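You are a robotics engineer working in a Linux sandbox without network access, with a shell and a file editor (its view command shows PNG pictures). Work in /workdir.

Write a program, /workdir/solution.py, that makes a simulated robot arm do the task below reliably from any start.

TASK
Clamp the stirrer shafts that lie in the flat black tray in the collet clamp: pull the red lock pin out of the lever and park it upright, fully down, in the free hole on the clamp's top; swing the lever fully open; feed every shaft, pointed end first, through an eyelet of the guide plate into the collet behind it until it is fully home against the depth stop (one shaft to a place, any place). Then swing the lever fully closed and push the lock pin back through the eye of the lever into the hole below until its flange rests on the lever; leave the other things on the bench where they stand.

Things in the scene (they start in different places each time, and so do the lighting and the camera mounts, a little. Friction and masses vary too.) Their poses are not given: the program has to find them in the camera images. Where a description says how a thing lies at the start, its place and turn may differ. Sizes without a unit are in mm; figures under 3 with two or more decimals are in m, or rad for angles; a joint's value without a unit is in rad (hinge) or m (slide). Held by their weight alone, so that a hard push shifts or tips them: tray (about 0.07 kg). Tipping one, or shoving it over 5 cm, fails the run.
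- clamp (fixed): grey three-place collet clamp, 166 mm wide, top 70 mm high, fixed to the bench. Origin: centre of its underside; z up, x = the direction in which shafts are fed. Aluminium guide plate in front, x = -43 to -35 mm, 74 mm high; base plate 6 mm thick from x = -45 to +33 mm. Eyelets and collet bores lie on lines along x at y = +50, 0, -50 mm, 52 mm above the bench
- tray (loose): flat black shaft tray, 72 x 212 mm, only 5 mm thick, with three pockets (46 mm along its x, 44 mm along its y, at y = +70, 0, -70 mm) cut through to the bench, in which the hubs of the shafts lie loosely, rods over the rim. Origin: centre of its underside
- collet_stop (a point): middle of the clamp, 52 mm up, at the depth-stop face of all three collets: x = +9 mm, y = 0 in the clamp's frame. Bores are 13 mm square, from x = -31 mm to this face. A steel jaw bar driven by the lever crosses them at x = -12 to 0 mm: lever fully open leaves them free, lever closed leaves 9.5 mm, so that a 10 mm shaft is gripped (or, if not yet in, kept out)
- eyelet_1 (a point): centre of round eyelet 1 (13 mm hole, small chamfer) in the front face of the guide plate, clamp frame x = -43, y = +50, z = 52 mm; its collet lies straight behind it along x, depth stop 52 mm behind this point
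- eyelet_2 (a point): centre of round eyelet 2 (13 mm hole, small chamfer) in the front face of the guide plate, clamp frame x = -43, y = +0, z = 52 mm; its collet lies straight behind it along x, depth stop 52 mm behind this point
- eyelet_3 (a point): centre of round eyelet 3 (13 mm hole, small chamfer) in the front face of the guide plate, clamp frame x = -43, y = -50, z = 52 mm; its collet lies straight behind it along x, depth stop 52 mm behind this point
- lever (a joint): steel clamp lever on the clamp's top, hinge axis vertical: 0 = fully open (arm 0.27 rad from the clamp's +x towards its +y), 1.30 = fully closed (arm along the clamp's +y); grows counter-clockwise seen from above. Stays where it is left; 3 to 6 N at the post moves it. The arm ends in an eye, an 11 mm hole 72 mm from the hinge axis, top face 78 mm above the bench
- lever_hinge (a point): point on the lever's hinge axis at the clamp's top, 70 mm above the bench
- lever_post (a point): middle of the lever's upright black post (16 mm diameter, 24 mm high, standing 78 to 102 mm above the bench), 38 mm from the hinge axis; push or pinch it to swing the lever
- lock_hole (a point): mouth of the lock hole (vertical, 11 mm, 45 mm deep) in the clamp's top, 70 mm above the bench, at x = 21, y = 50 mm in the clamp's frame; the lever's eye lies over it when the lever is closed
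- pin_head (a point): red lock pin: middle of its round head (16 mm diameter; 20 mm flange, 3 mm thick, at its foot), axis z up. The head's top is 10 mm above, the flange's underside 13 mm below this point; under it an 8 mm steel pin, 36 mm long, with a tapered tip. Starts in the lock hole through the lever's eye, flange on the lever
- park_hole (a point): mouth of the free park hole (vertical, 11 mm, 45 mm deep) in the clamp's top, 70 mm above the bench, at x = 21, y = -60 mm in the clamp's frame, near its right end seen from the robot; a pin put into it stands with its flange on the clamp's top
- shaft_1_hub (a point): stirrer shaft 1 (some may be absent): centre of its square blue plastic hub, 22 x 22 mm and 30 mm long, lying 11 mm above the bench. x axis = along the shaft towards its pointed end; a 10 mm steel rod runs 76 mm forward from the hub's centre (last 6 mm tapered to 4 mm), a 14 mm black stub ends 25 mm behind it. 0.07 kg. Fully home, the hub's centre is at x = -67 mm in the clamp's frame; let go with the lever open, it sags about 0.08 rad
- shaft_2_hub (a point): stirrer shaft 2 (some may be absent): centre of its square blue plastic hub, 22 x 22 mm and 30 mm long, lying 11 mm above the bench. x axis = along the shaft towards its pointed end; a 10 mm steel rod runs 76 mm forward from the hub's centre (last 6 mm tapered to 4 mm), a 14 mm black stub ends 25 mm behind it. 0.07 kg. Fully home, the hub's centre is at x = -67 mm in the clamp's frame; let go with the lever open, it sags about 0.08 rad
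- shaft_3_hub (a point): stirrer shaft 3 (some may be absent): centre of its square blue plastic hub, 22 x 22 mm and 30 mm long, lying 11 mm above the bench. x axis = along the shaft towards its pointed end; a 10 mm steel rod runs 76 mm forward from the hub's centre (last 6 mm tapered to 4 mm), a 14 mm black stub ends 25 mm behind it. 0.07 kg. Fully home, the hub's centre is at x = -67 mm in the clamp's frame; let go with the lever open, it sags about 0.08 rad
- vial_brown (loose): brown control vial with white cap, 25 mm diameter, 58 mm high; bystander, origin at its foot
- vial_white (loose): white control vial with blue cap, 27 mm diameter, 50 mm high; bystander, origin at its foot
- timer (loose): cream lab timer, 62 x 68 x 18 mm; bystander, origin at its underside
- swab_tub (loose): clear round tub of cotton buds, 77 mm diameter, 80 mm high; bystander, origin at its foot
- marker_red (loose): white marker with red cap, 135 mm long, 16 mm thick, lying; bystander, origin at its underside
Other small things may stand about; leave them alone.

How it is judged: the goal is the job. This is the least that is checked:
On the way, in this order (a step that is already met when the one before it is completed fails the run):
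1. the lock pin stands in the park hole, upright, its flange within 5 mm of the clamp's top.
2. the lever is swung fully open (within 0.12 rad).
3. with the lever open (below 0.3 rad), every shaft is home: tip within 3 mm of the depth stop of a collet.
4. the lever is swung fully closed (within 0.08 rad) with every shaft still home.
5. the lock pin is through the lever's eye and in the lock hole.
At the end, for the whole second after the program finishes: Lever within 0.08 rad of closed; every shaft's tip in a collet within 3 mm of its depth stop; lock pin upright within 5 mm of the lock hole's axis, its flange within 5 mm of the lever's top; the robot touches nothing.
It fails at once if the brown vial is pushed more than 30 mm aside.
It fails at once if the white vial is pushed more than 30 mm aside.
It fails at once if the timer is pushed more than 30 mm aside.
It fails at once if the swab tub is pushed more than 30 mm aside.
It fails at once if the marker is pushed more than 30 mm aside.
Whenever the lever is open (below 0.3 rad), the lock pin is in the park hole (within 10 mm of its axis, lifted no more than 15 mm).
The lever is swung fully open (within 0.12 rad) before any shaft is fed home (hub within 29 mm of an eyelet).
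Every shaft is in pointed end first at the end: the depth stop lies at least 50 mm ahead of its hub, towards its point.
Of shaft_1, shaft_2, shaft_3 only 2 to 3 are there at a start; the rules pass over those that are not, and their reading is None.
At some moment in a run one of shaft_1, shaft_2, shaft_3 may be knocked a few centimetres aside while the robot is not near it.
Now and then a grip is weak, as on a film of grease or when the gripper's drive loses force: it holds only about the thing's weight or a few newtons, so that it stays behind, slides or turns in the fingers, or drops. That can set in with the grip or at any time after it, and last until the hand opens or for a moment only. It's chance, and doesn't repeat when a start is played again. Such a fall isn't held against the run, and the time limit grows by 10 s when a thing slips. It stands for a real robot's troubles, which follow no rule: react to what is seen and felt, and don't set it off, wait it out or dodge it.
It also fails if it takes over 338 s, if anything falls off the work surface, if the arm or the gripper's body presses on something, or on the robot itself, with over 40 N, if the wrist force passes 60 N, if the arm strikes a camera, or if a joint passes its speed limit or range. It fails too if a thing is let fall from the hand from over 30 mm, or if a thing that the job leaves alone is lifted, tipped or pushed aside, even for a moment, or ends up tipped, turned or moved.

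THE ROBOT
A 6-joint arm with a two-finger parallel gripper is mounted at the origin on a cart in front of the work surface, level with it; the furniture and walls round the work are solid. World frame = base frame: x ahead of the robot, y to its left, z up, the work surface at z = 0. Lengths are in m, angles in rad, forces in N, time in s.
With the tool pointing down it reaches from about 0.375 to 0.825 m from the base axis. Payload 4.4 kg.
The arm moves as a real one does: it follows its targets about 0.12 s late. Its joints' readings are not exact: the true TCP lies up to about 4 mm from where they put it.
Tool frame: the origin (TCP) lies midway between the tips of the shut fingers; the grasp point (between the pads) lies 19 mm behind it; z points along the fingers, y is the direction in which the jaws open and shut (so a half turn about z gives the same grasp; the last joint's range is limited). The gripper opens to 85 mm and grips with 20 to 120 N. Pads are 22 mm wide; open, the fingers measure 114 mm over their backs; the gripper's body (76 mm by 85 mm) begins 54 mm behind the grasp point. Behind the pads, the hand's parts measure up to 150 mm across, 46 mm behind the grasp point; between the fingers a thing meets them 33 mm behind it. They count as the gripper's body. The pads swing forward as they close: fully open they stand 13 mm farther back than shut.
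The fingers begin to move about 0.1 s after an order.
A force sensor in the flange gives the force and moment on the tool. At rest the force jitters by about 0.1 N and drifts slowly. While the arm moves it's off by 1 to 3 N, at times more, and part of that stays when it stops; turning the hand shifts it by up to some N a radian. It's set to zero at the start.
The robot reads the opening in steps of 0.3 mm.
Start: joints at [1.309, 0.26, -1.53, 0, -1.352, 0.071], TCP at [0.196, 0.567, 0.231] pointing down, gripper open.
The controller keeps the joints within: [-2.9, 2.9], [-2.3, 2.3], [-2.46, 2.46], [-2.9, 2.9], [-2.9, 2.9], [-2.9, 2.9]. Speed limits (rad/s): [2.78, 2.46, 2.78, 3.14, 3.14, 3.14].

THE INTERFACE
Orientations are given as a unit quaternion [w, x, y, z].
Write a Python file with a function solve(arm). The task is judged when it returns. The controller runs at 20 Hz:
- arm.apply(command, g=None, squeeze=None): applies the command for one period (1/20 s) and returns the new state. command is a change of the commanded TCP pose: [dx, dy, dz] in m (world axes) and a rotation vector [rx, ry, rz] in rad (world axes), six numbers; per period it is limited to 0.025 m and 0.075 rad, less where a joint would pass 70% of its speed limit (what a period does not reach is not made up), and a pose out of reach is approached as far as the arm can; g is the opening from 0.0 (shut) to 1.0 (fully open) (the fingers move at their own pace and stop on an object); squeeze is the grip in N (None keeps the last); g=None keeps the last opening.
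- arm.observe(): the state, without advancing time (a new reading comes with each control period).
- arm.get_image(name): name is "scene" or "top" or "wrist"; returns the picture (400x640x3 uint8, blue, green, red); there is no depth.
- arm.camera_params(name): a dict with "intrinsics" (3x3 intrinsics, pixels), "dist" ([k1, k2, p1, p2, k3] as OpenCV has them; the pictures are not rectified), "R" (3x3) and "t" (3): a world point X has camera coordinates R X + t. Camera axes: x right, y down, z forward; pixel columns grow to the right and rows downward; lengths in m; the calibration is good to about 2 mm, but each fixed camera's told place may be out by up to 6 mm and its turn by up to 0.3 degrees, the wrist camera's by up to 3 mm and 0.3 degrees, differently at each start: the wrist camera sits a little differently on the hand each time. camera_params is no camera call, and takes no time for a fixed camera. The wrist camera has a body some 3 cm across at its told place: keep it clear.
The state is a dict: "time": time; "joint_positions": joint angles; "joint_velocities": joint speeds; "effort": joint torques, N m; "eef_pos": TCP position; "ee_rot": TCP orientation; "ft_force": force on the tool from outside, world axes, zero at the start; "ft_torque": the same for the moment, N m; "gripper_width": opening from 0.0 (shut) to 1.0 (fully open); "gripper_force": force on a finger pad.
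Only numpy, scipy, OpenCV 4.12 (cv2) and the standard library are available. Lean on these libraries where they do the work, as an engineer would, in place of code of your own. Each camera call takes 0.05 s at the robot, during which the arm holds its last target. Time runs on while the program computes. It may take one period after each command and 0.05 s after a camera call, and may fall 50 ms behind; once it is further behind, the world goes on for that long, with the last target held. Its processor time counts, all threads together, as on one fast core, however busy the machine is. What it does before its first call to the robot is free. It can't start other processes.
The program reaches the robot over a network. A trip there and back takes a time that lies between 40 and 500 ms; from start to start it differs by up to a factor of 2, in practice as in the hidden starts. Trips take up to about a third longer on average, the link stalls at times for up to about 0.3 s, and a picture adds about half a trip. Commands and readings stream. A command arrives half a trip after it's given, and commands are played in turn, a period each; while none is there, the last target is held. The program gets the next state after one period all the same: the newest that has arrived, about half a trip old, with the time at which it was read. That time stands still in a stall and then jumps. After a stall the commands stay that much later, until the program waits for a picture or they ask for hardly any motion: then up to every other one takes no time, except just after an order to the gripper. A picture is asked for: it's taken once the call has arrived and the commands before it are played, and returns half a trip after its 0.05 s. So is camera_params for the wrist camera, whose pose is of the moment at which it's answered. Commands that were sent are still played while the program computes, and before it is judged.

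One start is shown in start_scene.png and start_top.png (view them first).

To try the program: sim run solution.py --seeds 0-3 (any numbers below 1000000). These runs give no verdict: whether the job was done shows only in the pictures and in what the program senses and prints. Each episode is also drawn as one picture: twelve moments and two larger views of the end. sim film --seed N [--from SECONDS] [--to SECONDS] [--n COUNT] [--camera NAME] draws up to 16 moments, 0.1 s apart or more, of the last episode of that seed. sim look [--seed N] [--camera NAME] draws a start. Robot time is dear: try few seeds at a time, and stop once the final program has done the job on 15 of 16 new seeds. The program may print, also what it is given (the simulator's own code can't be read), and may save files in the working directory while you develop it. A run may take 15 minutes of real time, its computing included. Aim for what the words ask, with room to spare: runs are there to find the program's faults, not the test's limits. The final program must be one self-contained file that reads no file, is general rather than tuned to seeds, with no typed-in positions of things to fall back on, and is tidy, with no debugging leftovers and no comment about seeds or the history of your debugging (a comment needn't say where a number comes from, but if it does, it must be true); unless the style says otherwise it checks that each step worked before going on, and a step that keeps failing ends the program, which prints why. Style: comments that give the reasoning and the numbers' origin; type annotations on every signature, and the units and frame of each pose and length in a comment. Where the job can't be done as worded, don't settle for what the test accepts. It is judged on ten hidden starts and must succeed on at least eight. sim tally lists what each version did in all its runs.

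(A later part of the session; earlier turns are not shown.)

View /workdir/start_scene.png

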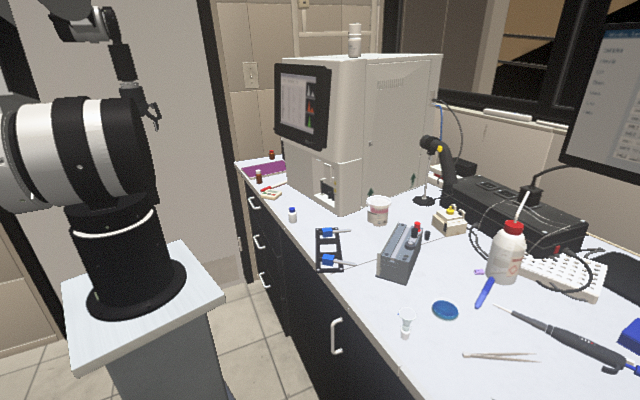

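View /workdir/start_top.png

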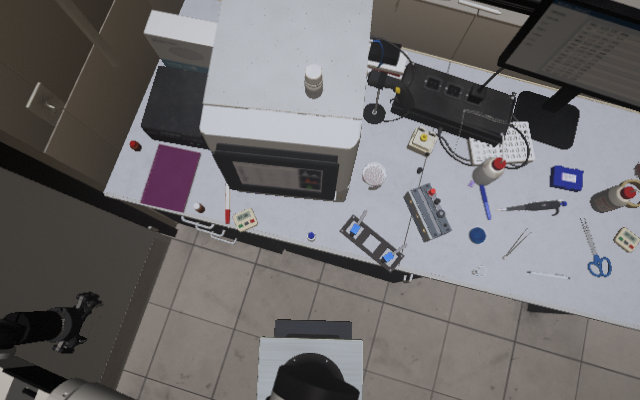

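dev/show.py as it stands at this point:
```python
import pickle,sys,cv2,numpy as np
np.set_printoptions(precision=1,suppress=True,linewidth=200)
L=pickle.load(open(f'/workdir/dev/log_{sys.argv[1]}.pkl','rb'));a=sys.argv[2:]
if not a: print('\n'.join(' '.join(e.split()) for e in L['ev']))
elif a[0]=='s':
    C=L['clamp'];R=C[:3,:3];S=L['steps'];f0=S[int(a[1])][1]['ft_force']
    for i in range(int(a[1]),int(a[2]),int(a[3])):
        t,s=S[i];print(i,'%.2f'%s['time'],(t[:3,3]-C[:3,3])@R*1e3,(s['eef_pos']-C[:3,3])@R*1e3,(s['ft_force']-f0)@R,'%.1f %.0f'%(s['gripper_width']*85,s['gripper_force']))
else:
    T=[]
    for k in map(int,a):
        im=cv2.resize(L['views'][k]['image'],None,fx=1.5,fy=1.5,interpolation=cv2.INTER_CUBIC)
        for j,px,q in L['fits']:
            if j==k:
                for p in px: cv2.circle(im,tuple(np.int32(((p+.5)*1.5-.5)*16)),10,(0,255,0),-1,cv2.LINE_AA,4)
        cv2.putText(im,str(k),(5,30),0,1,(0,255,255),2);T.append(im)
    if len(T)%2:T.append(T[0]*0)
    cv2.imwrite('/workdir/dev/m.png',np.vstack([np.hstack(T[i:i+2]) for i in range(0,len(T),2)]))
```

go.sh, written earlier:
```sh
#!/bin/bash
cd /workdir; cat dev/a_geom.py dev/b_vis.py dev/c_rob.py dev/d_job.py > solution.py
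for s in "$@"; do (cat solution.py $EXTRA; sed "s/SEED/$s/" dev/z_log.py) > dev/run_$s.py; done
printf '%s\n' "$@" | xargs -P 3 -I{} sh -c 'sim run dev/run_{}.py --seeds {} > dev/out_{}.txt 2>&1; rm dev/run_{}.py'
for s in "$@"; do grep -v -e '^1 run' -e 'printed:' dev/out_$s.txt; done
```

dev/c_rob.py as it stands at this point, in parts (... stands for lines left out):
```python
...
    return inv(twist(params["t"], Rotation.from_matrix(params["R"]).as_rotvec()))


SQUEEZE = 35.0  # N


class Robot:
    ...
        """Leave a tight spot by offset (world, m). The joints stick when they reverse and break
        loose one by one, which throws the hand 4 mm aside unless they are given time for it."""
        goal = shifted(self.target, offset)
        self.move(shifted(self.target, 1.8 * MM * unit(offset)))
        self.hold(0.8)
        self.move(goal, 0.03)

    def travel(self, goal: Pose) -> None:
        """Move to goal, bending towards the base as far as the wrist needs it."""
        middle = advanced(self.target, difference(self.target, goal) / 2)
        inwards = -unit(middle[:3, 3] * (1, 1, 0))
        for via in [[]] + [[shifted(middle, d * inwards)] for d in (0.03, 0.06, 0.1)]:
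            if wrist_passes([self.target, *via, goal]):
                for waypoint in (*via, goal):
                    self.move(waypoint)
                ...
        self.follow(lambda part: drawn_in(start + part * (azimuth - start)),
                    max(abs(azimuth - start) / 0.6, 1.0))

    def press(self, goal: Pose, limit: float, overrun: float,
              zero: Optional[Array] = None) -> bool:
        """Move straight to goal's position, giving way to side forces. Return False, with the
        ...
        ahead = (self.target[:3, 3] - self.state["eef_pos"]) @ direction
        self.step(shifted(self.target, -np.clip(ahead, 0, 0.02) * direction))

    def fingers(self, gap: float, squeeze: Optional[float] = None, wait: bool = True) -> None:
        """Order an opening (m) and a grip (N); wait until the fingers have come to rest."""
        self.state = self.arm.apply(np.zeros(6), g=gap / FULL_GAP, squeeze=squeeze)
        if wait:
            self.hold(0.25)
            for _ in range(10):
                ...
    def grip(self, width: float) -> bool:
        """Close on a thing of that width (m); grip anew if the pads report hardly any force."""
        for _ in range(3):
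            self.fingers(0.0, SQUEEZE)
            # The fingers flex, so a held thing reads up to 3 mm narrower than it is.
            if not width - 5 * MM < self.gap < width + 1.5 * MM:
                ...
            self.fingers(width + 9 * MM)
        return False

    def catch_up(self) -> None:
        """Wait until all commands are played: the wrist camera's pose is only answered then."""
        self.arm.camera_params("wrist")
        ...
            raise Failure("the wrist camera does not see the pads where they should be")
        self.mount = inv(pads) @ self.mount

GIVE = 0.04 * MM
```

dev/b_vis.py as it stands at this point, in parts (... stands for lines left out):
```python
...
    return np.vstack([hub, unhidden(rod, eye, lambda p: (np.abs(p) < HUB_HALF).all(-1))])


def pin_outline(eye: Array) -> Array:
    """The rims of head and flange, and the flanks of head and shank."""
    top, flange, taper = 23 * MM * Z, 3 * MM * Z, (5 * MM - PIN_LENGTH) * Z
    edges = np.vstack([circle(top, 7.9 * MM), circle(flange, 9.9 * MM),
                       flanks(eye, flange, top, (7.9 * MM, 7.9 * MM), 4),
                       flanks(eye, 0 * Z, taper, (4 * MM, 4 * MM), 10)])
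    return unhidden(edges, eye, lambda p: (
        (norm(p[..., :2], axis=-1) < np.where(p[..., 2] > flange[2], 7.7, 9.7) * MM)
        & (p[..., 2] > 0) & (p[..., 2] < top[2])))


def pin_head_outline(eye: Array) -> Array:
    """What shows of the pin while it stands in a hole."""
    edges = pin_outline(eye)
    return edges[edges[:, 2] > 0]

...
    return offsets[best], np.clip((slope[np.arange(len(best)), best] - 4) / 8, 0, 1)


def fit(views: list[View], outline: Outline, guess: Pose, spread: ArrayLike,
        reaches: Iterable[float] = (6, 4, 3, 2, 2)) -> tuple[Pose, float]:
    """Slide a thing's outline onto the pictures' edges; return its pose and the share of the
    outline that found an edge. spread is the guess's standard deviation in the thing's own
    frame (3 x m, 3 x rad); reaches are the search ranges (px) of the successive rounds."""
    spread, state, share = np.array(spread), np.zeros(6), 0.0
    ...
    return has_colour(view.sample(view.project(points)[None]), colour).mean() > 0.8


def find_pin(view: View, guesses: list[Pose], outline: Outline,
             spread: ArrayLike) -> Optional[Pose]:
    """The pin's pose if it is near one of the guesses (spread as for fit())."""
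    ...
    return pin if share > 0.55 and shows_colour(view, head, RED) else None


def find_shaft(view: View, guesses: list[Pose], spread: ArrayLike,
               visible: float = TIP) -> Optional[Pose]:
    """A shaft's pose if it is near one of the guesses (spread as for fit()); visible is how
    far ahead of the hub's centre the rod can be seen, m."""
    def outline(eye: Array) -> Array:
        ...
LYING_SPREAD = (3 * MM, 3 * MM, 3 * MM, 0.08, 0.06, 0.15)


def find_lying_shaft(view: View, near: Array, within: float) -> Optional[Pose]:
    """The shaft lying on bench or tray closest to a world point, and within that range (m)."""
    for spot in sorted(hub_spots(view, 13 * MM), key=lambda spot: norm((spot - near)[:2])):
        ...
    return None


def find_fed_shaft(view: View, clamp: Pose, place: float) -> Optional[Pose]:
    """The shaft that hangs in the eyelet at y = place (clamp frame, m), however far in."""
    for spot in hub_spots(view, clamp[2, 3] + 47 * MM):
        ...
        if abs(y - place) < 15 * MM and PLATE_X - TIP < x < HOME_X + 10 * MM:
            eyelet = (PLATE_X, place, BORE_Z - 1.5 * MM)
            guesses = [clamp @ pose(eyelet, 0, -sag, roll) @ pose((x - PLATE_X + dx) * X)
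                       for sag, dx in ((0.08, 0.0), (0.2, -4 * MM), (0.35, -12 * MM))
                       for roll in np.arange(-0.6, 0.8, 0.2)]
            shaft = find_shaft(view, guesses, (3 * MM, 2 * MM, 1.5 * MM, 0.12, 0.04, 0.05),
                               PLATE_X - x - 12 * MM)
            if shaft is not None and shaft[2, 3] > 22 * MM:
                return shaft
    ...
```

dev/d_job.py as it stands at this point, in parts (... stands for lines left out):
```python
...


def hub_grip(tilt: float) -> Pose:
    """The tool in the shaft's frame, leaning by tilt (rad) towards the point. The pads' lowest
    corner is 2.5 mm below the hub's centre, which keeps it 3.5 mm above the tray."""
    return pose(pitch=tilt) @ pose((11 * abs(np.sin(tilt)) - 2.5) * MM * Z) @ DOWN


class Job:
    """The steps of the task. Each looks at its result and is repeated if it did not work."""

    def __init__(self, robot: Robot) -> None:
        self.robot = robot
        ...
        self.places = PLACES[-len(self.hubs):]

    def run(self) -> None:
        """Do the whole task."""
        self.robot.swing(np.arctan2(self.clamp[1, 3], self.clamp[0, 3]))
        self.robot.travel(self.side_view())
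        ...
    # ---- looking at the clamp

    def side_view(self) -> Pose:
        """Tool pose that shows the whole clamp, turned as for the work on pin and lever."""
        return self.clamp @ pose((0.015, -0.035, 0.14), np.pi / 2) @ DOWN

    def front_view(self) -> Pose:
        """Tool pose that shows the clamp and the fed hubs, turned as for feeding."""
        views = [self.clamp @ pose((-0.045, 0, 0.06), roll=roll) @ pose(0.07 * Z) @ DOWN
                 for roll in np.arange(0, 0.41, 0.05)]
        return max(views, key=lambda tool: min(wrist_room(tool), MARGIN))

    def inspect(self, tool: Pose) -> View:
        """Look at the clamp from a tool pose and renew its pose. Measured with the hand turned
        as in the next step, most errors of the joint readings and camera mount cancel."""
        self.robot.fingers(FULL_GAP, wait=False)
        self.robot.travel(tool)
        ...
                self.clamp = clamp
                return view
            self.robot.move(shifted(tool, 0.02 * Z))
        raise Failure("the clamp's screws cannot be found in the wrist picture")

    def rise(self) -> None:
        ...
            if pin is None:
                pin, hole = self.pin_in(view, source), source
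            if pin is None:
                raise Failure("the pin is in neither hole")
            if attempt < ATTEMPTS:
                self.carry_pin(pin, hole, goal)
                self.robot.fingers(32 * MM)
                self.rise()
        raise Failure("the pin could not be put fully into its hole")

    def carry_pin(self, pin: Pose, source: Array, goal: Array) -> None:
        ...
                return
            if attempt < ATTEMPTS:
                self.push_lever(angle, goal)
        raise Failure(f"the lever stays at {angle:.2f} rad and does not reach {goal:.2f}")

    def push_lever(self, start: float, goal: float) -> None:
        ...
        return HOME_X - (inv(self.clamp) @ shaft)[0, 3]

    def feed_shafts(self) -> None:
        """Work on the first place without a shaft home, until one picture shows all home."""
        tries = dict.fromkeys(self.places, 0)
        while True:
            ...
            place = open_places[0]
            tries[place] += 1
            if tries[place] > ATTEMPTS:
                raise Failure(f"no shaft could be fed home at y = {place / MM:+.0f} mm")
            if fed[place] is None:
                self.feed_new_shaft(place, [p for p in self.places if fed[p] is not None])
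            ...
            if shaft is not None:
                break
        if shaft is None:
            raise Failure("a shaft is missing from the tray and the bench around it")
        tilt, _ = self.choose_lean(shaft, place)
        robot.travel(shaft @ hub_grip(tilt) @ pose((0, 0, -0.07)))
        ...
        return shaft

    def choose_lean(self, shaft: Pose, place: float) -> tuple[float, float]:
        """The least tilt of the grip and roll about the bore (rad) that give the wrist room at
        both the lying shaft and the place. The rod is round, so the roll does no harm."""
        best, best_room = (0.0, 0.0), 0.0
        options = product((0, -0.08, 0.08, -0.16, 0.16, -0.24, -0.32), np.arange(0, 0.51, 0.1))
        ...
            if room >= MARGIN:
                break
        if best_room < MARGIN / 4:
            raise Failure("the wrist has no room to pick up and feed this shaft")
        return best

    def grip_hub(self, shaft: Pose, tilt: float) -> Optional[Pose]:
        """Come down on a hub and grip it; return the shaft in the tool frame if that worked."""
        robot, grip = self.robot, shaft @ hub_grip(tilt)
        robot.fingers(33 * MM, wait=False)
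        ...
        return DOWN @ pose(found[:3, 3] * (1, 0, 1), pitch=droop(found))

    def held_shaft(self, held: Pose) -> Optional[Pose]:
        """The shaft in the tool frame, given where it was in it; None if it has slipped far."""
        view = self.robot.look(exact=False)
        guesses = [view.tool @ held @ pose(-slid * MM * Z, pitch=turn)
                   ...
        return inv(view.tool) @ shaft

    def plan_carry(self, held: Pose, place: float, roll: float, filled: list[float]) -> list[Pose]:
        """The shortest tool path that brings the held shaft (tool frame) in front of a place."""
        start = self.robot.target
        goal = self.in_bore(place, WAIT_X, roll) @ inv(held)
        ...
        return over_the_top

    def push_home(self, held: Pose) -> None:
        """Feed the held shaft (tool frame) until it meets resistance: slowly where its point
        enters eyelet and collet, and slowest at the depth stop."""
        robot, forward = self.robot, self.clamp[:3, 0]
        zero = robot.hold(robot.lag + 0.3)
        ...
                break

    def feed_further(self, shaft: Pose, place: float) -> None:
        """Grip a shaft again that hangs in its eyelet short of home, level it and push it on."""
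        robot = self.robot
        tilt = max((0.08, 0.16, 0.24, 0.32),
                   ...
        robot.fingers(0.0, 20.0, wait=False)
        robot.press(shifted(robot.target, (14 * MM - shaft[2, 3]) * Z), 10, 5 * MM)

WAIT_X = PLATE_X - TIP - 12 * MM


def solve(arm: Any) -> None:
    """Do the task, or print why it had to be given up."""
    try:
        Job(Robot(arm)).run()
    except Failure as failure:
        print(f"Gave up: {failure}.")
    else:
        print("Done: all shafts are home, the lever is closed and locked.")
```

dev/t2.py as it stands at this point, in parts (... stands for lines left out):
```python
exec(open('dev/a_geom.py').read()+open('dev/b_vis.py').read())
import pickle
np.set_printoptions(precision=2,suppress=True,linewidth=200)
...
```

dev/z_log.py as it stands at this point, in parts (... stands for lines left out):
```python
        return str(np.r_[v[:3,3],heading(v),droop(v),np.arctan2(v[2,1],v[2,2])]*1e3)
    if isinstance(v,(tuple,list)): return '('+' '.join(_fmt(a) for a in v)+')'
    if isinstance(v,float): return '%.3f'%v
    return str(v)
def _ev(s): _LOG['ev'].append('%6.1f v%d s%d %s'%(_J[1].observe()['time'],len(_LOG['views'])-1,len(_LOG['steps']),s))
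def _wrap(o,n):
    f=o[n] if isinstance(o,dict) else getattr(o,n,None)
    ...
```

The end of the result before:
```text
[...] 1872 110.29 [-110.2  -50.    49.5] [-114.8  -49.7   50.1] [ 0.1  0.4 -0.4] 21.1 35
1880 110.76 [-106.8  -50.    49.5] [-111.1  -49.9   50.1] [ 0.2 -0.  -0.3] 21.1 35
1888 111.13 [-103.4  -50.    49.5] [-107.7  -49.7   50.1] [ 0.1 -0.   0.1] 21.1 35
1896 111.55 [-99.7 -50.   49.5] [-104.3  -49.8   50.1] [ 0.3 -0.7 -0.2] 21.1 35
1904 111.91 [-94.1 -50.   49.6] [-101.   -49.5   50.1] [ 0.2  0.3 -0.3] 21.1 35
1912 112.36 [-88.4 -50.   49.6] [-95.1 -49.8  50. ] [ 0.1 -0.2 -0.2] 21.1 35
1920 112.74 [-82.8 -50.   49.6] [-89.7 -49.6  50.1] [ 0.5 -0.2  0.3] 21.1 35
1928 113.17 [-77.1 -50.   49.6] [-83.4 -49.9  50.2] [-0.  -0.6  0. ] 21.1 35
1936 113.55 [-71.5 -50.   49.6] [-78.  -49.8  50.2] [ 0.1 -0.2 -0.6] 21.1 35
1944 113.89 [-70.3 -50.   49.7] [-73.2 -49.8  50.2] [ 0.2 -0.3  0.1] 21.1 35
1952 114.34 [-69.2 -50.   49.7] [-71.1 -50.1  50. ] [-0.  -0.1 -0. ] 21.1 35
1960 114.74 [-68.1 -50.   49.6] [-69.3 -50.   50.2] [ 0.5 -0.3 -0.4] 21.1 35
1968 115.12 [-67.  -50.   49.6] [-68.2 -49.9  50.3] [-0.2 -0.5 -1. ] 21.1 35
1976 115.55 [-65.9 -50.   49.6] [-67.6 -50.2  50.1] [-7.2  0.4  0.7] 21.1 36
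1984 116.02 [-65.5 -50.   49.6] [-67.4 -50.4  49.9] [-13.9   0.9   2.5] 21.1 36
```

```bash
cd /workdir; python3 - <<'E'
exec(open('dev/ed.py').read())
block('c_rob.py','    def press(','    def relax','''    def press(self, direction: Array, stages: list[tuple[float, float]], limit: float) -> float:
        """Advance along a world direction, giving way to side forces; return how far the hand
        got (m). It stops early if the force against it passes limit (N) or the fingers lose
        what they hold. A stage is (distance from the start, overrun), both m: its speed is such
        that the command runs on by no more than overrun before a contact can be acted on."""
        zero = self.hold(self.lag + 0.2)
        start, gap = self.target, self.gap
        force, given, trim, done = np.zeros(3), np.zeros(3), np.zeros(3), 0.0
        distances = []
        for end, overrun in stages:
            while done < end:
                done = min(done + overrun * PERIOD / max(self.lag, 0.35), end)
                distances.append(done)
        across = np.eye(3) - np.outer(direction, direction)
        for distance in distances + [done] * round(self.lag / PERIOD):
            force += 0.6 * (self.state["ft_force"] - zero - force)
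            if -force @ direction > limit or norm(force) > 25 or self.gap < gap - 4 * MM:
                self.relax(direction)
                break
            side = across @ force
            if norm(side) > 2:  # less may be the sensor's own error
                given += unit(side) * (norm(side) - 2) * GIVE * PERIOD / self.lag
            else:  # in free air, steer out the arm's standing error
                error = across @ (start[:3, 3] + given - self.state["eef_pos"])
                trim = np.clip(trim + 0.25 * error * PERIOD / self.lag, -MM, MM)
            self.step(shifted(start, distance * direction + given + trim))
        return float((self.state["eef_pos"] - start[:3, 3]) @ direction)

''')
sub('c_rob.py','\nGIVE = 0.04 * MM\n','','SQUEEZE = 35.0  # N\n','''SQUEEZE = 26.0  # N; ample for 0.07 kg, yet a jammed part slides before the wrist is overloaded
GIVE = 0.05 * MM  # m yielded per N in one reaction time; small, as the arm is stiff and late
''','''        self.move(shifted(self.target, 1.8 * MM * unit(offset)))
        self.hold(0.8)
        self.move(goal, 0.03)
''','''        start, direction = self.state["eef_pos"], unit(offset)
        self.step(shifted(self.target, 1.5 * MM * direction))
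        for _ in range(30):
            self.step(shifted(self.target, 0.13 * MM * direction))
            if (self.state["eef_pos"] - start) @ direction > 1.5 * MM:
                break
        self.move(goal, 0.04)
''','''        self.state = self.arm.apply(np.zeros(6), g=gap / FULL_GAP, squeeze=squeeze)
''','''        self.state = self.arm.apply(np.zeros(6), g=gap / FULL_GAP, squeeze=squeeze)
''','squeeze: Optional[float] = None','squeeze: float = SQUEEZE','self.fingers(0.0, SQUEEZE)','self.fingers(0.0)')
block('b_vis.py','def pin_outline','def pin_head_outline','''def pin_outline(eye: Array) -> Array:
    """The rims of head and flange, the shank's flanks and its end. The radii are those at which
    the edges show in wrist pictures, a little under the nominal ones."""
    top, flange, taper = 23 * MM * Z, 3 * MM * Z, (4 * MM - PIN_LENGTH) * Z
    rims = np.vstack([circle(flange, 7.8 * MM), circle(0 * Z, 9.8 * MM), circle(taper, 3.9 * MM)])
    facing = (unit(rims[:, :3] * (1, 1, 0)) * unit(eye - rims[:, :3])).sum(1) > 0.2
    edges = np.vstack([circle(top, 7.7 * MM), circle(flange, 9.7 * MM), rims[facing],
                       flanks(eye, 0 * Z, taper, (3.9 * MM, 3.9 * MM), 10)])
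    return unhidden(edges, eye, lambda p: (
        (norm(p[..., :2], axis=-1) < np.where(p[..., 2] > flange[2], 7.6, 9.6) * MM)
        & (p[..., 2] > 0) & (p[..., 2] < top[2])))


''')
sub('b_vis.py','''spread: ArrayLike,
               visible: float = TIP) -> Optional[Pose]:
    """A shaft's pose if it is near one of the guesses (spread as for fit()); visible is how
    far ahead of the hub's centre the rod can be seen, m."""
    def outline(eye: Array) -> Array:
        edges = shaft_outline(eye)
        return edges[edges[:, 0] <= visible + 1e-6]

''','''spread: ArrayLike,
               outline: Outline = shaft_outline) -> Optional[Pose]:
    """A shaft's pose if it is near one of the guesses (spread as for fit())."""
''','''(3 * MM, 2 * MM, 1.5 * MM, 0.12, 0.04, 0.05),
                               PLATE_X - x - 12 * MM)''','''(3 * MM, 2 * MM, 0.5 * MM, 0.12, 0.04, 0.05),
                               fed_hub_outline)''','((0.08, 0.0), (0.2, -4 * MM), (0.35, -12 * MM))','((0.1, 0.0), (0.2, -4 * MM), (0.35, -12 * MM))','def pin_outline','''def fed_hub_outline(eye: Array) -> Array:
    """What the guide plate leaves in sight of a fed shaft: the hub, less its lower front."""
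    edges = shaft_outline(eye)
    return edges[edges[:, 0] < np.where(edges[:, 2] > 3 * MM, 15.5 * MM, 10 * MM)]


def pin_outline''')
E
cat > dev/d_job.py <<'E'
# ---------------------------------------------------------------- the job

ATTEMPTS = 4
HOME_TOLERANCE = 2 * MM  # the task allows 3 mm; the rest is left for the camera's error
SAFE_Z = 0.125  # world, m; fingertips this high pass over pin and post
WAIT_X = PLATE_X - TIP - 10 * MM  # clamp frame; a hub here has its point 10 mm before the plate


def hub_grip(tilt: float) -> Pose:
    """The tool in the shaft's frame, leaning by tilt (rad) towards the point. The pads' lowest
    corner is 2 mm below the hub's centre, which keeps it 4 mm above the tray."""
    return pose(pitch=tilt) @ pose((11 * abs(np.sin(tilt)) - 2) * MM * Z) @ DOWN


class Job:
    """The steps of the task. Each looks at its result and is repeated if it did not work.
    A hole is a point and a place is a collet's y, both in the clamp's frame, m."""

    def __init__(self, robot: Robot) -> None:
        self.robot = robot
        top = robot.look_from_top()
        self.clamp = find_clamp_roughly(top)
        # The hub nearest the clamp goes first, because fed shafts may come to hang over it.
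        spots = sorted((spot for spot in hub_spots(top, 13 * MM) if in_tray(top, spot)),
                       key=lambda spot: norm(spot - self.clamp[:3, 3]))
        if not 2 <= len(spots) <= 3:
            raise Failure(f"{len(spots)} shafts are in the top picture, not 2 or 3")
        # The place at +y is the tightest for the wrist, so it is only used for a third shaft.
        # Filling from +y lets the hand lean towards the robot over places that are still empty.
        self.places = PLACES[-len(spots):]
        self.hubs = dict(zip(self.places, spots))  # where each place's shaft last lay; world, m

    def run(self) -> None:
        """Do the whole task."""
        self.robot.swing(np.arctan2(self.clamp[1, 3], self.clamp[0, 3]))
        self.robot.travel(self.side_view())
        self.robot.calibrate()
        view = self.move_pin(self.inspect(self.side_view()), LOCK_HOLE, PARK_HOLE)
        for _ in range(2):
            self.swing_lever(view, 0.0)
            self.feed_shafts()
            view = self.swing_lever(self.inspect(self.side_view()), LEVER_CLOSED)
            if all(self.is_home(find_fed_shaft(view, self.clamp, p)) for p in self.places):
                break
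        else:
            raise Failure("a shaft does not stay home when the lever is closed")
        self.move_pin(view, PARK_HOLE, LOCK_HOLE)

    # ---- looking at the clamp

    def side_view(self) -> Pose:
        """Tool pose that shows the whole clamp, turned as for the work on pin and lever."""
        return self.clamp @ pose((0.015, -0.035, 0.14), np.pi / 2) @ DOWN

    def front_view(self) -> Pose:
        """Tool pose that shows the clamp and the fed hubs, turned as for feeding."""
        views = [self.clamp @ pose((-0.05, 0, 0.06), roll=roll) @ pose(0.075 * Z) @ DOWN
                 for roll in np.arange(0, 0.41, 0.05)]
        return max(views, key=lambda tool: min(wrist_room(tool), MARGIN))

    def inspect(self, tool: Pose) -> View:
        """Look at the clamp from a tool pose and renew its pose. Measured with the hand turned
        as in the next step, most errors of the joint readings and camera mount cancel."""
        self.robot.fingers(FULL_GAP, wait=False)
        self.robot.travel(tool)
        for _ in range(2):
            view = self.robot.look()
            clamp, share = find_clamp(view, self.clamp)
            if share > 0.6:  # three screws do; the parked pin hides the fourth
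                self.clamp = clamp
                return view
            self.robot.move(shifted(tool, 0.02 * Z))
        raise Failure("the clamp's screws cannot be found in the wrist picture")

    def let_go(self) -> None:
        """Open just enough to fit between fed hubs, and draw back until clear of the clamp."""
        self.robot.fingers(31 * MM)
        tool = self.robot.target
        if tool[2, 3] < SAFE_Z:
            self.robot.withdraw(tool[:3, 2] * (SAFE_Z - tool[2, 3]) / tool[2, 2])

    # ---- the pin

    def seat(self, hole: Array) -> Pose:
        """The pin's pose when fully down in a hole. It is turned so that the jaws work along
        the clamp's x, which keeps them away from post and hinge."""
        return self.clamp @ pose(hole, np.pi / 2)

    def over_hole(self, hole: Array, height: float, held: Pose) -> Pose:
        """Tool pose that has the held pin (tool frame) upright, its tip height (m) over a hole."""
        return self.seat(hole) @ pose((PIN_LENGTH + height) * Z) @ inv(held)

    def pin_in(self, view: View, hole: Array) -> Optional[Pose]:
        """The pin's pose if it stands in that hole. From above its height hardly shows, so the
        seated pose, into which a free pin falls, is tried first and has to fit well."""
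        for z, needed in ((0, 0.7), (10, 0.75), (20, 0.75), (28, 0.7), (0, 0.5)):
            guesses = [self.seat(hole) @ pose(np.array([x, y, z]) * MM)
                       for x, y in product((-1, 1), repeat=2)]
            spread = (MM, MM, (0.2 + z / 10) * MM, 0.02, 0.02, 1e-4)
            pin = find_pin(view, guesses, spread, needed, pin_head_outline)
            if pin is not None:
                return pin
        return None

    def move_pin(self, view: View, source: Array, goal: Array) -> View:
        """Bring the pin from one hole to the other. Takes and returns a fresh side view."""
        for attempt in range(ATTEMPTS + 1):
            pin, hole = self.pin_in(view, goal), goal
            if pin is not None and (inv(self.seat(goal)) @ pin)[2, 3] < 2.5 * MM:
                return view
            if attempt == ATTEMPTS:
                break
            if pin is None:
                pin, hole = self.pin_in(view, source), source
            held = self.recover_pin() if pin is None else self.pull_pin(pin, hole)
            if held is not None:
                self.insert_pin(held, goal)
            self.let_go()
            view = self.inspect(self.side_view())
        raise Failure("the pin could not be put fully into its hole")

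    def pull_pin(self, pin: Pose, hole: Array) -> Optional[Pose]:
        """Draw the pin out of a hole; return it in the tool frame, or None if it stayed behind."""
        robot = self.robot
        upright = shifted(self.seat(hole), (pin - self.seat(hole))[:3, 3])
        grip = upright @ pose(6 * MM * Z) @ DOWN  # fingertips 3 mm above the flange
        robot.fingers(31 * MM, wait=False)
        robot.move(shifted(grip, 28 * MM * Z))
        robot.move(grip, 0.02)
        robot.hold(0.3)
        if not robot.grip(16 * MM):
            return None
        held = inv(robot.tool) @ upright
        held[1, 3] = 0.0  # the pads centre it
        # The grip is checked with the tip still in the hole, where a slipping pin falls back.
        rise = (self.over_hole(hole, -12 * MM, held) - robot.target)[2, 3]
        robot.withdraw(max(rise, 4 * MM) * Z)
        robot.catch_up()
        if not robot.holds(16 * MM):
            return None
        robot.move(self.over_hole(hole, PIN_CARRY_Z - hole[2], held), 0.04)
        return held

    def insert_pin(self, held: Pose, hole: Array) -> None:
        """Push the held pin (tool frame) down a hole. Returns with it in, or dropped."""
        robot = self.robot
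        robot.move(self.over_hole(hole, PIN_CARRY_Z - hole[2], held))
        robot.move(self.over_hole(hole, 10 * MM, held))
        # The pads fix the pin across the jaws, so a miss is searched for along them.
        for offset in (0, 2.5, -2.5):
            held = self.held_pin(held)
            if robot.gap < 10 * MM:
                return
            start = self.over_hole(hole + offset * MM * Y, 2 * MM, held)
            robot.move(start, 0.01)
            depth = robot.press(-self.clamp[:3, 2], [(15 * MM, 3 * MM), (36 * MM, 6 * MM),
                                                     (PIN_LENGTH + 2.5 * MM, MM)], 8) - 2 * MM
            if depth > PIN_LENGTH / 2 or robot.gap < 10 * MM:
                return
            robot.withdraw((depth + 10 * MM) * Z)
        raise Failure("the pin keeps catching at the mouth of its hole")

    def held_pin(self, held: Pose) -> Pose:
        """The pin in the tool frame, given where it was in it. That it has not slid is tried
        first, as one picture tells its distance less well than the grip does."""
        view = self.robot.look(exact=False)
        for slides, turns, give, needed in (((0,), (0, -0.1, 0.1), 0.3 * MM, 0.72),
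                                            ((-3, 0, 4, 8, 12), (0, -0.2, 0.2), 2 * MM, 0.6)):
            guesses = [view.tool @ held @ pose(np.array([x, 0, 14 - slide]) * MM, pitch=turn)
                       @ pose(-14 * MM * Z) for x, slide, turn in product((-2, 2), slides, turns)]
            pin = find_pin(view, guesses, (2 * MM, 0.5 * MM, give, 0.003, 0.05, 1e-4), needed)
            if pin is not None:
                return inv(view.tool) @ pin
        return held

    def recover_pin(self) -> Optional[Pose]:
        raise Failure("the pin is in neither hole")

    # ---- the lever

    def swing_lever(self, view: View, goal: float) -> View:
        """Push the lever to one end (joint value, rad). Takes and returns a fresh side view."""
        for attempt in range(ATTEMPTS + 1):
            angle = find_lever(view, self.clamp)
            # Closed to 0.02 rad, the eye is within 1.5 mm of the lock hole and the pin fits.
            if abs(angle - goal) < (0.02 if goal == LEVER_CLOSED else 0.05):
                return view
            if attempt == ATTEMPTS:
                break
            self.push_lever(angle, goal)
            self.let_go()
            view = self.inspect(self.side_view())
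        raise Failure(f"the lever stays at {angle:.2f} rad and does not reach {goal:.2f}")

    def push_lever(self, start: float, goal: float) -> None:
        """Lead the post from one joint value to another (rad) between loosely set pads. They
        push it along its arc and let it slide across, so errors in the arc cannot jam it."""
        robot, sign = self.robot, 1 if goal == LEVER_CLOSED else -1

        def at_post(angle: float) -> Pose:
            return lever_frame(self.clamp, angle) @ pose((POST_RADIUS, 0, 17 * MM)) @ DOWN

        robot.fingers(31 * MM, wait=False)
        robot.move(shifted(at_post(start), 28 * MM * Z))
        robot.move(at_post(start), 0.02)
        robot.fingers(19 * MM, wait=False)
        near = goal - sign * min(0.02, abs(goal - start))
        robot.follow(lambda part: at_post(start + part * (near - start)),
                     0.6 + abs(near - start) / 0.38)
        # Creep on until the end stop adds 6 N to the lever's own friction.
        zero = robot.hold(robot.lag)
        stride = MM / POST_RADIUS * PERIOD / max(robot.lag, 0.35)
        for angle in np.arange(near, goal + sign * 0.13, sign * stride):
            robot.step(at_post(angle))
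            ahead = -sign * robot.target[:3, 1]
            if (zero - robot.state["ft_force"]) @ ahead > 6:
                robot.relax(ahead)
                return

    # ---- the shafts

    def in_bore(self, place: float, x: float, roll: float) -> Pose:
        """A shaft on a collet's axis, its hub at x (clamp frame, m) and rolled by roll (rad)."""
        return self.clamp @ pose((x, place, BORE_Z), roll=roll)

    def is_home(self, shaft: Optional[Pose]) -> bool:
        """Whether there is a fed shaft and its point is at the depth stop."""
        return shaft is not None and (inv(self.clamp) @ shaft)[0, 3] > HOME_X - HOME_TOLERANCE

    def feed_shafts(self) -> None:
        """Work on the first place without a shaft home, until one picture shows all home."""
        tries = dict.fromkeys(self.places, 0)
        while True:
            view = self.inspect(self.front_view())
            fed = {place: find_fed_shaft(view, self.clamp, place) for place in self.places}
            place = next((p for p in self.places if not self.is_home(fed[p])), None)
            if place is None:
                return
            tries[place] += 1
            if tries[place] > ATTEMPTS:
                raise Failure(f"no shaft could be fed home at y = {place / MM:+.0f} mm")
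            if fed[place] is None:
                self.feed_new_shaft(place, [p for p in self.places if fed[p] is not None])
            else:
                self.feed_further(fed[place], place)
            self.let_go()

    def feed_new_shaft(self, place: float, filled: list[float]) -> None:
        """One try at picking up a shaft and feeding it. It ends with the shaft well inside the
        collet, lying on the bench or dropped, so that the hand can open safely."""
        robot = self.robot
        shaft = self.locate_shaft(place)
        tilt, roll = self.choose_lean(shaft, place)
        held = self.grip_hub(shaft, tilt)
        if held is None:
            return
        # It is carried low, at the height of the bores, so that it cannot fall or swing far.
        lift = self.clamp[2, 3] + BORE_Z - shaft[2, 3]
        robot.withdraw(lift * Z)
        way = [robot.target]
        if robot.holds(HUB_WIDTH):
            way += self.plan_carry(held, place, roll, filled)
            for waypoint in way[1:]:
                robot.move(waypoint, 0.08)
            if self.thread(held, place, roll):
                return
        if robot.gap > HUB_WIDTH / 3:  # it has slipped in the fingers: lay it back to grip anew
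            for waypoint in way[::-1]:
                robot.move(waypoint, 0.08)
            robot.fingers(0.0, 20.0, wait=False)
            robot.press(-Z, [(lift - 12 * MM, 5 * MM), (lift - MM, 2 * MM)], 15)

    def locate_shaft(self, place: float) -> Pose:
        """Find the shaft meant for a place, and end with the hand hovering over it. Two pictures
        from different sides give its height and slope, which one picture does not."""
        robot = self.robot
        for _ in range(2):
            first, shaft = self.search_shaft(place)
            self.hubs[place] = shaft[:3, 3]
            tilt, _ = self.choose_lean(shaft, place)
            hover = shaft @ hub_grip(tilt) @ pose(-0.08 * Z)
            robot.travel(hover)
            second = robot.look()
            shaft, share = fit([first, second], shaft_outline, shaft, LYING_SPREAD,
                               (8, 6, 4, 3, 2, 2))
            if share > 0.7:
                return shaft
        raise Failure("two pictures of a shaft do not agree")

    def search_shaft(self, place: float) -> tuple[View, Pose]:
        """Look where the shaft last lay, then from higher up in case it fell on its way."""
        spot = self.hubs[place] * (1, 1, 0)
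        wait = carry(self.clamp, (WAIT_X + 0.04, place, 0))
        for centre, offset, within in ((spot, (-0.05, -0.06, SAFE_Z), 0.045),
                                       ((spot + wait) / 2, (-0.04, -0.02, 0.23), 0.3)):
            self.robot.travel(pose(centre, np.arctan2(centre[1], centre[0])) @ pose(offset) @ DOWN)
            view = self.robot.look()
            others = [hub for p, hub in self.hubs.items() if p < place]
            for found in sorted(hub_spots(view, 13 * MM), key=lambda s: norm(s - spot)):
                if norm((found - spot)[:2]) < within and all(norm(found - o) > 0.015 for o in others):
                    shaft = find_lying_shaft(view, found)
                    if shaft is not None:
                        return view, shaft
        raise Failure("a shaft is missing from the tray and the bench around it")

    def choose_lean(self, shaft: Pose, place: float) -> tuple[float, float]:
        """The least tilt of the grip and roll about the bore (rad) that give the wrist room at
        both the lying shaft and the place. The rod is round, so the roll does no harm."""
        best, best_room = (0.0, 0.0), 0.0
        options = product(np.arange(-4, 5) * 0.08, np.arange(6) * 0.1)
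        for tilt, roll in sorted(options, key=lambda option: 2 * abs(option[0]) + option[1]):
            grip = hub_grip(tilt)
            room = min(wrist_room(shaft @ grip), wrist_room(shaft @ grip @ pose(-0.08 * Z)),
                       wrist_room(self.in_bore(place, WAIT_X, roll) @ grip))
            if room > best_room:
                best, best_room = (tilt, roll), room
            if room >= MARGIN:
                break
        if best_room < MARGIN / 4:
            raise Failure("the wrist has no room to pick up and feed this shaft")
        return best

    def grip_hub(self, shaft: Pose, tilt: float) -> Optional[Pose]:
        """Come down on a hub and grip it; return the shaft in the tool frame if that worked."""
        robot, grip = self.robot, shaft @ hub_grip(tilt)
        robot.fingers(32 * MM, wait=False)
        robot.move(grip @ pose(-19 * MM * Z), 0.045)
        if robot.press(grip[:3, 2], [(19 * MM, 4 * MM)], 5) < 14 * MM or not robot.grip(HUB_WIDTH):
            return None
        # The pads centre and square the hub, leaving it only its place and turn in their plane.
        found = DOWN @ inv(robot.tool) @ shaft
        return DOWN @ pose(found[:3, 3] * (1, 0, 1), pitch=droop(found))

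    def held_shaft(self, held: Pose) -> Optional[Pose]:
        """The shaft in the tool frame, given where it was in it; None if it has slipped far."""
        view = self.robot.look(exact=False)
        guesses = [view.tool @ held @ pose(np.array([x, 0, z]) * MM, pitch=turn)
                   for x, z, turn in product((0, -4), (0, -3), (0, -0.07, 0.07, 0.14))]
        shaft = find_shaft(view, guesses, (1.5 * MM, 0.5 * MM, 1.5 * MM, 0.003, 0.03, 0.01))
        if shaft is None or not self.robot.holds(HUB_WIDTH):
            return None
        seen = inv(view.tool) @ shaft
        change = inv(held) @ seen
        # One picture gives the slope to about 0.03 rad only, so a smaller change is not believed.
        if abs(droop(change)) < 0.045 and norm(change[:3, 3]) < 2.5 * MM:
            return seen @ pose(pitch=-droop(change))
        return seen

    def plan_carry(self, held: Pose, place: float, roll: float, filled: list[float]) -> list[Pose]:
        """The shortest tool path that brings the held shaft (tool frame) in front of a place."""
        start = self.robot.target
        goal = self.in_bore(place, WAIT_X, roll) @ inv(held)
        # Clamp and fed hubs as (front x, middle y, half width, top z) in the clamp's frame, m.
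        boxes = [(PLATE_X, 0.0, 0.083, 0.102)] + [(-0.094, y, 0.015, 0.066) for y in filled]
        spine = np.outer(np.linspace(-25 * MM, TIP, 11), X)
        girth = np.where(spine[:, 0] < 18 * MM, 30 * MM, 9 * MM)  # fingers or rod, with a margin

        def is_free(tool: Pose) -> bool:
            x, y, z = carry(inv(self.clamp) @ tool @ held, spine).T
            return not any(((x > front - girth) & (np.abs(y - middle) < half + girth + 4 * MM)
                            & (z < top + 15 * MM)).any() for front, middle, half, top in boxes)

        def length(path: list[Pose]) -> float:
            return norm(np.diff([tool[:3, 3] for tool in (start, *path)], axis=0), axis=1).sum()

        vias = [self.in_bore(y, x, roll) @ inv(held)
                for x in (-0.14, -0.165, -0.19) for y in (place, place - 0.03, place - 0.06)]
        vias += [shifted(start, -back * self.clamp[:3, 0]) for back in (0.03, 0.06)]
        for path in sorted([[goal]] + [[via, goal] for via in vias], key=length):
            if all(map(is_free, along_path([start, *path]))) and wrist_passes([start, *path]):
                return path
        over_the_top = [shifted(tool, 0.06 * Z) for tool in (start, *detour(start, goal))]
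        return [*over_the_top, goal]

    def thread(self, held: Pose, place: float, roll: float) -> bool:
        """Feed the held shaft (tool frame) from in front of its place. False means that it is
        back in front of the place, or dropped."""
        robot = self.robot
        # The point's height is what the camera tells least well, so a miss is searched for in z.
        for offset in (0, 3, -3):
            held = self.held_shaft(held)
            if held is None:
                return False
            start = shifted(self.in_bore(place, WAIT_X + 6 * MM, roll), offset * MM * Z) @ inv(held)
            if wrist_room(start) < MARGIN / 4:
                return False
            robot.move(start, 0.008)
            x = self.push_home(held)
            if x > HOME_X - 15 * MM:  # far enough in to hang by itself
                return True
            if robot.gap < HUB_WIDTH - 4 * MM:
                return True
            robot.withdraw((WAIT_X - x) * self.clamp[:3, 0])
        return False

    def push_home(self, held: Pose) -> float:
        """Feed the held shaft (tool frame) until it meets resistance: slowly where its point
        enters eyelet and collet, slowest at the stop. Returns the hub's x (clamp frame, m)."""
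        x = (inv(self.clamp) @ self.robot.target @ held)[0, 3]
        stages = [(-100 * MM - x, 3 * MM), (HOME_X - 2.5 * MM - x, 6 * MM), (HOME_X + 3 * MM - x, MM)]
        return x + self.robot.press(self.clamp[:3, 0], stages, 7)

    def feed_further(self, shaft: Pose, place: float) -> None:
        """Grip a shaft again that hangs in its eyelet short of home, level it and push it on."""
        robot = self.robot
        tilt = max((0.08, 0.16, 0.24, 0.32, 0.4, 0.5),
                   key=lambda tilt: min(wrist_room(shaft @ hub_grip(tilt)), MARGIN))
        robot.fingers(32 * MM, wait=False)
        robot.travel(shaft @ hub_grip(tilt) @ pose(-0.07 * Z))
        held = self.grip_hub(shaft, tilt)
        if held is not None:
            local = inv(self.clamp) @ shaft
            roll = np.arctan2(local[2, 1], local[2, 2])
            robot.move(self.in_bore(place, local[0, 3], roll) @ inv(held), 0.005)
            self.push_home(held)


def solve(arm: Any) -> None:
    """Do the task, or print why it had to be given up."""
    try:
        Job(Robot(arm)).run()
    except Failure as failure:
        print(f"Gave up: {failure}.")
    else:
        print("Done: all shafts are home, the lever is closed and locked.")
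E
python3 - <<'E'
exec(open('dev/ed.py').read())
sub('d_job.py','WAIT_X = PLATE',"PIN_CARRY_Z = 0.109  # clamp frame, m; the pin's tip this high passes 7 mm over the post\nWAIT_X = PLATE")
block('b_vis.py','def find_pin','def find_shaft','''def find_pin(view: View, guesses: list[Pose], spread: ArrayLike, needed: float,
             outline: Outline = pin_outline) -> Optional[Pose]:
    """The pin's pose if the needed share of its outline is found near one of the guesses
    (spread as for fit())."""
    pin, share = best_fit(view, outline, guesses, spread)
    head = carry(pin, circle(17 * MM * Z, 4 * MM)[:, :3])
    return pin if share > needed and shows_colour(view, head, RED) else None


''')
block('b_vis.py','def find_lying_shaft','def find_fed_shaft','''def find_lying_shaft(view: View, spot: Array) -> Optional[Pose]:
    """The shaft, pointing any way, whose hub lies on bench or tray at a spot (world, m)."""
    # Only a shaft with one side up on the tray's rim is rolled, so flat comes first.
    for roll in (0.0, 0.25, -0.25):
        guesses = [pose(spot, yaw, 0.02, roll) for yaw in np.arange(-np.pi, np.pi, 0.21)]
        shaft = find_shaft(view, guesses, LYING_SPREAD)
        if shaft is not None and shaft[2, 3] < 32 * MM:
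            return shaft
    return None


''')
block('c_rob.py','    def travel','    def swing','''    def travel(self, goal: Pose) -> None:
        """Move to goal by a way that has room for the wrist."""
        for waypoint in detour(self.target, goal):
            self.move(waypoint)

''')
block('c_rob.py','    def grip','    def catch_up','''    def holds(self, width: float) -> bool:
        """Whether the pads press on a thing of that width (m). They give a little, so a held
        thing reads up to 3 mm narrower than it is."""
        return (width - 5 * MM < self.gap < width + 1.5 * MM
                and self.state["gripper_force"] > SQUEEZE / 3)

    def grip(self, width: float) -> bool:
        """Close on a thing of that width (m); open and close again if the grip is not firm."""
        for _ in range(3):
            self.fingers(0.0)
            if self.holds(width):
                return True
            self.fingers(width + 9 * MM)
        return False

''')
s=open('dev/a_geom.py').read()+'''def detour(start: Pose, goal: Pose) -> list[Pose]:
    """Tool poses that lead from start to goal, bent towards the base if the wrist needs it."""
    middle = advanced(start, difference(start, goal) / 2)
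    inwards = -unit(middle[:3, 3] * (1, 1, 0))
    for via in [[]] + [[shifted(middle, d * inwards)] for d in (0.02, 0.04, 0.07, 0.1)]:
        if wrist_passes([start, *via, goal]):
            return [*via, goal]
    raise Failure("there is no way past the analyser for the wrist")


'''
open('dev/a_geom.py','w').write(s)
sub('z_log.py','put_down','locate_shaft thread insert_pin pull_pin',"    return str(v)\n","    return str(v)[:12]\n")
E
time dev/go.sh 25 28 32; for s in 25 28 32; do python3 dev/show.py $s; done
```

```text
seed 25: ran (60.7 s, 1.0 s of it while the program computed)
  peaks (forces smoothed over 0.04 s; joint_speed as a share of its limit): {'wrist_N': 21.17, 'joint_speed': 0.44}
    dir/dev/run_25.py", line 792, in run
        self.feed_shafts()
        ~~~~~~~~~~~~~~~~^^
      File "/workdir/dev/run_25.py", line 994, in feed_shafts
        self.feed_new_shaft(place, [p for p in self.places if fed[p] is not None])
        ~~~~~~~~~~~~~~~~~~~^^^^^^^^^^^^^^^^^^^^^^^^^^^^^^^^^^^^^^^^^^^^^^^^^^^^^^^
      File "/workdir/dev/run_25.py", line 1005, in feed_new_shaft
        held = self.grip_hub(shaft, tilt)
      File "/workdir/dev/run_25.py", line 1195, in g
        m=len(_LOG['fits']);r=f(*a,**k);_ev(n+' '+_fmt(r)+(' q=%.2f'%_LOG['fits'][-1][2] if len(_LOG['fits'])>m else ''));return r
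                              ~^^^^^^^^
      File "/workdir/dev/run_25.py", line 1079, in grip_hub
        if robot.press(grip[:3, 2], [(19 * MM, 4 * MM)], 5) < 14 * MM or not robot.grip(HUB_WIDTH):
                                                                                        ^^^^^^^^^
    NameError: name 'HUB_WIDTH' is not defined
    
    lag 0.29 3 shafts
seed 25 drawn, picture: /workdir/pics/film_13_25.png
seed 28: ran (61.33 s, 1.12 s of it while the program computed)
  peaks (forces smoothed over 0.04 s; joint_speed as a share of its limit): {'wrist_N': 20.14, 'joint_speed': 0.43}
    dir/dev/run_28.py", line 792, in run
        self.feed_shafts()
        ~~~~~~~~~~~~~~~~^^
      File "/workdir/dev/run_28.py", line 994, in feed_shafts
        self.feed_new_shaft(place, [p for p in self.places if fed[p] is not None])
        ~~~~~~~~~~~~~~~~~~~^^^^^^^^^^^^^^^^^^^^^^^^^^^^^^^^^^^^^^^^^^^^^^^^^^^^^^^
      File "/workdir/dev/run_28.py", line 1005, in feed_new_shaft
        held = self.grip_hub(shaft, tilt)
      File "/workdir/dev/run_28.py", line 1195, in g
        m=len(_LOG['fits']);r=f(*a,**k);_ev(n+' '+_fmt(r)+(' q=%.2f'%_LOG['fits'][-1][2] if len(_LOG['fits'])>m else ''));return r
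                              ~^^^^^^^^
      File "/workdir/dev/run_28.py", line 1079, in grip_hub
        if robot.press(grip[:3, 2], [(19 * MM, 4 * MM)], 5) < 14 * MM or not robot.grip(HUB_WIDTH):
                                                                                        ^^^^^^^^^
    NameError: name 'HUB_WIDTH' is not defined
    
    lag 0.30 3 shafts
seed 28 drawn, picture: /workdir/pics/film_14_28.png
seed 32: ran (64.57 s, 1.02 s of it while the program computed)
  peaks (forces smoothed over 0.04 s; joint_speed as a share of its limit): {'wrist_N': 20.08, 'joint_speed': 0.4}
    dir/dev/run_32.py", line 792, in run
        self.feed_shafts()
        ~~~~~~~~~~~~~~~~^^
      File "/workdir/dev/run_32.py", line 994, in feed_shafts
        self.feed_new_shaft(place, [p for p in self.places if fed[p] is not None])
        ~~~~~~~~~~~~~~~~~~~^^^^^^^^^^^^^^^^^^^^^^^^^^^^^^^^^^^^^^^^^^^^^^^^^^^^^^^
      File "/workdir/dev/run_32.py", line 1005, in feed_new_shaft
        held = self.grip_hub(shaft, tilt)
      File "/workdir/dev/run_32.py", line 1195, in g
        m=len(_LOG['fits']);r=f(*a,**k);_ev(n+' '+_fmt(r)+(' q=%.2f'%_LOG['fits'][-1][2] if len(_LOG['fits'])>m else ''));return r
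                              ~^^^^^^^^
      File "/workdir/dev/run_32.py", line 1079, in grip_hub
        if robot.press(grip[:3, 2], [(19 * MM, 4 * MM)], 5) < 14 * MM or not robot.grip(HUB_WIDTH):
                                                                                        ^^^^^^^^^
    NameError: name 'HUB_WIDTH' is not defined
    
    lag 0.33 2 shafts
seed 32 drawn, picture: /workdir/pics/film_15_32.png
9.3 v0 s157 pads [-0.9 -1.6 -2.7 1.7 1.9 -2.1] 0.98
10.5 v1 s172 clamp ([ 7.8 7. -2.3 101.2 1.9 1. ] 1.000)
10.7 v1 s172 pin_in None q=0.34
10.7 v1 s172 pin_in [ 21.1 49.5 77.9 1570.8 7.7 2.5] q=0.95
18.4 v1 s309 pull_pin [-0.9 -0. -6.6 -0.4 1.8 -0.6]
21.9 v2 s367 held_pin [ -1.8 0.1 -11.2 -0.4 3.6 -0.2] q=0.86
27.0 v2 s469 insert_pin None q=0.86
31.6 v3 s545 clamp ([ 0.1 0.3 0.3 -1.5 -1.1 4.2] 0.854)
31.7 v3 s545 pin_in [ 20.7 -58.1 69.9 1570.8 7.6 2.7] q=0.98
31.7 v3 s545 move_pin View(image=a q=0.98
31.7 v3 s545 find_lever 1.297
45.7 v4 s808 clamp ([-0. 0. -0.1 -0.2 -0.9 2. ] 0.866)
45.7 v4 s808 find_lever 0.026
45.7 v4 s808 swing_lever View(image=a q=0.87
49.0 v5 s864 clamp ([-0.6 0. -0. 0.9 0.4 0.9] 0.938)
49.0 v5 s864 find_fed_shaft None
49.0 v5 s864 find_fed_shaft None
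49.0 v5 s864 find_fed_shaft None
52.6 v6 s924 find_lying_shaft [-162.3 -124.3 9.5 919.5 15.5 12.5] q=0.99
52.6 v6 s924 choose_lean (0.000 0.400)
55.2 v7 s966 locate_shaft [-162.4 -124.8 10.7 924.4 39.5 8.9] q=0.99
55.2 v7 s966 choose_lean (0.000 0.400)
9.2 v0 s156 pads [ 1.6 -1. -1.2 -0.9 1.2 1.1] 0.98
10.5 v1 s171 clamp ([ 13.4 -1.6 -1.9 108.1 0.4 4.6] 1.000)
10.7 v1 s171 pin_in None q=0.37
10.7 v1 s171 pin_in [ 21. 49.7 77.9 1570.8 0.9 10.4] q=0.91
18.3 v1 s307 pull_pin [-0.7 -0. -6.7 -0.8 1.1 0.2]
21.9 v2 s365 held_pin [ -1.5 0.2 -11.2 -0.8 5.1 -1.4] q=0.86
27.0 v2 s467 insert_pin None q=0.86
31.6 v3 s544 clamp ([ 0.2 0.2 0.1 -0.8 -0.7 3.7] 0.846)
31.6 v3 s544 pin_in [ 20.6 -58.4 69.9 1570.8 9.3 -2.2] q=0.98
31.6 v3 s544 move_pin View(image=a q=0.98
31.6 v3 s544 find_lever 1.299
46.5 v4 s809 clamp ([ 0. 0.2 0. -0.3 -1.1 2.7] 0.854)
46.5 v4 s809 find_lever 0.024
46.5 v4 s809 swing_lever View(image=a q=0.85
49.9 v5 s865 clamp ([-0.7 -0.5 -0.1 0.6 -0.4 -1.8] 0.948)
49.9 v5 s865 find_fed_shaft None
49.9 v5 s865 find_fed_shaft None
50.0 v5 s865 find_fed_shaft None q=0.47
53.4 v6 s919 find_lying_shaft [-133.5 -72.5 10.3 940.4 20.3 15.7] q=0.99
53.4 v6 s919 choose_lean (0.000 0.200)
55.8 v7 s960 locate_shaft [-133.8 -72.7 10.4 943.7 23.4 1.9] q=0.99
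55.8 v7 s960 choose_lean (0.000 0.200)
9.4 v0 s155 pads [ 0.7 -0. -3.6 -0.8 -0.4 2.3] 1.00
10.8 v1 s171 clamp ([15.1 -1.2 -2.1 78.9 -0.2 4.2] 0.990)
11.0 v1 s171 pin_in None q=0.38
11.0 v1 s171 pin_in [ 21.1 49.8 77.9 1570.8 -0.2 5.4] q=0.93
18.9 v1 s308 pull_pin [-0.2 -0. -6.6 0.1 1.1 0.1]
22.5 v2 s366 held_pin [ -0.7 0.1 -10.2 0.1 11.4 1.6] q=0.83
27.8 v2 s471 insert_pin None q=0.83
32.5 v3 s548 clamp ([ 0.1 0.4 0.4 -1.4 1.6 4.1] 0.812)
32.6 v3 s548 pin_in [ 19.9 -59.6 69.9 1570.8 14.2 -2.1] q=1.00
32.6 v3 s548 move_pin View(image=a q=1.00
32.6 v3 s548 find_lever 1.297
48.2 v4 s816 clamp ([-0.5 0.2 -0.4 -0.3 2.1 2.6] 0.802)
48.2 v4 s816 find_lever 0.043
48.2 v4 s816 swing_lever View(image=a q=0.80
51.6 v5 s874 clamp ([-0.3 -0.2 0.1 1.6 0.3 -3.3] 1.000)
51.6 v5 s874 find_fed_shaft None
51.6 v5 s874 find_fed_shaft None
56.4 v6 s935 find_lying_shaft [-143.9 -152.7 11. 993.4 10.1 20.8] q=0.96
56.4 v6 s935 choose_lean (0.000 0.300)
58.9 v7 s977 locate_shaft [-144.3 -152.9 10.6 994.6 27.8 -0.6] q=0.96
58.9 v7 s977 choose_lean (0.000 0.300)

real	1m22.876s
user	0m0.131s
sys	0m0.035s
```

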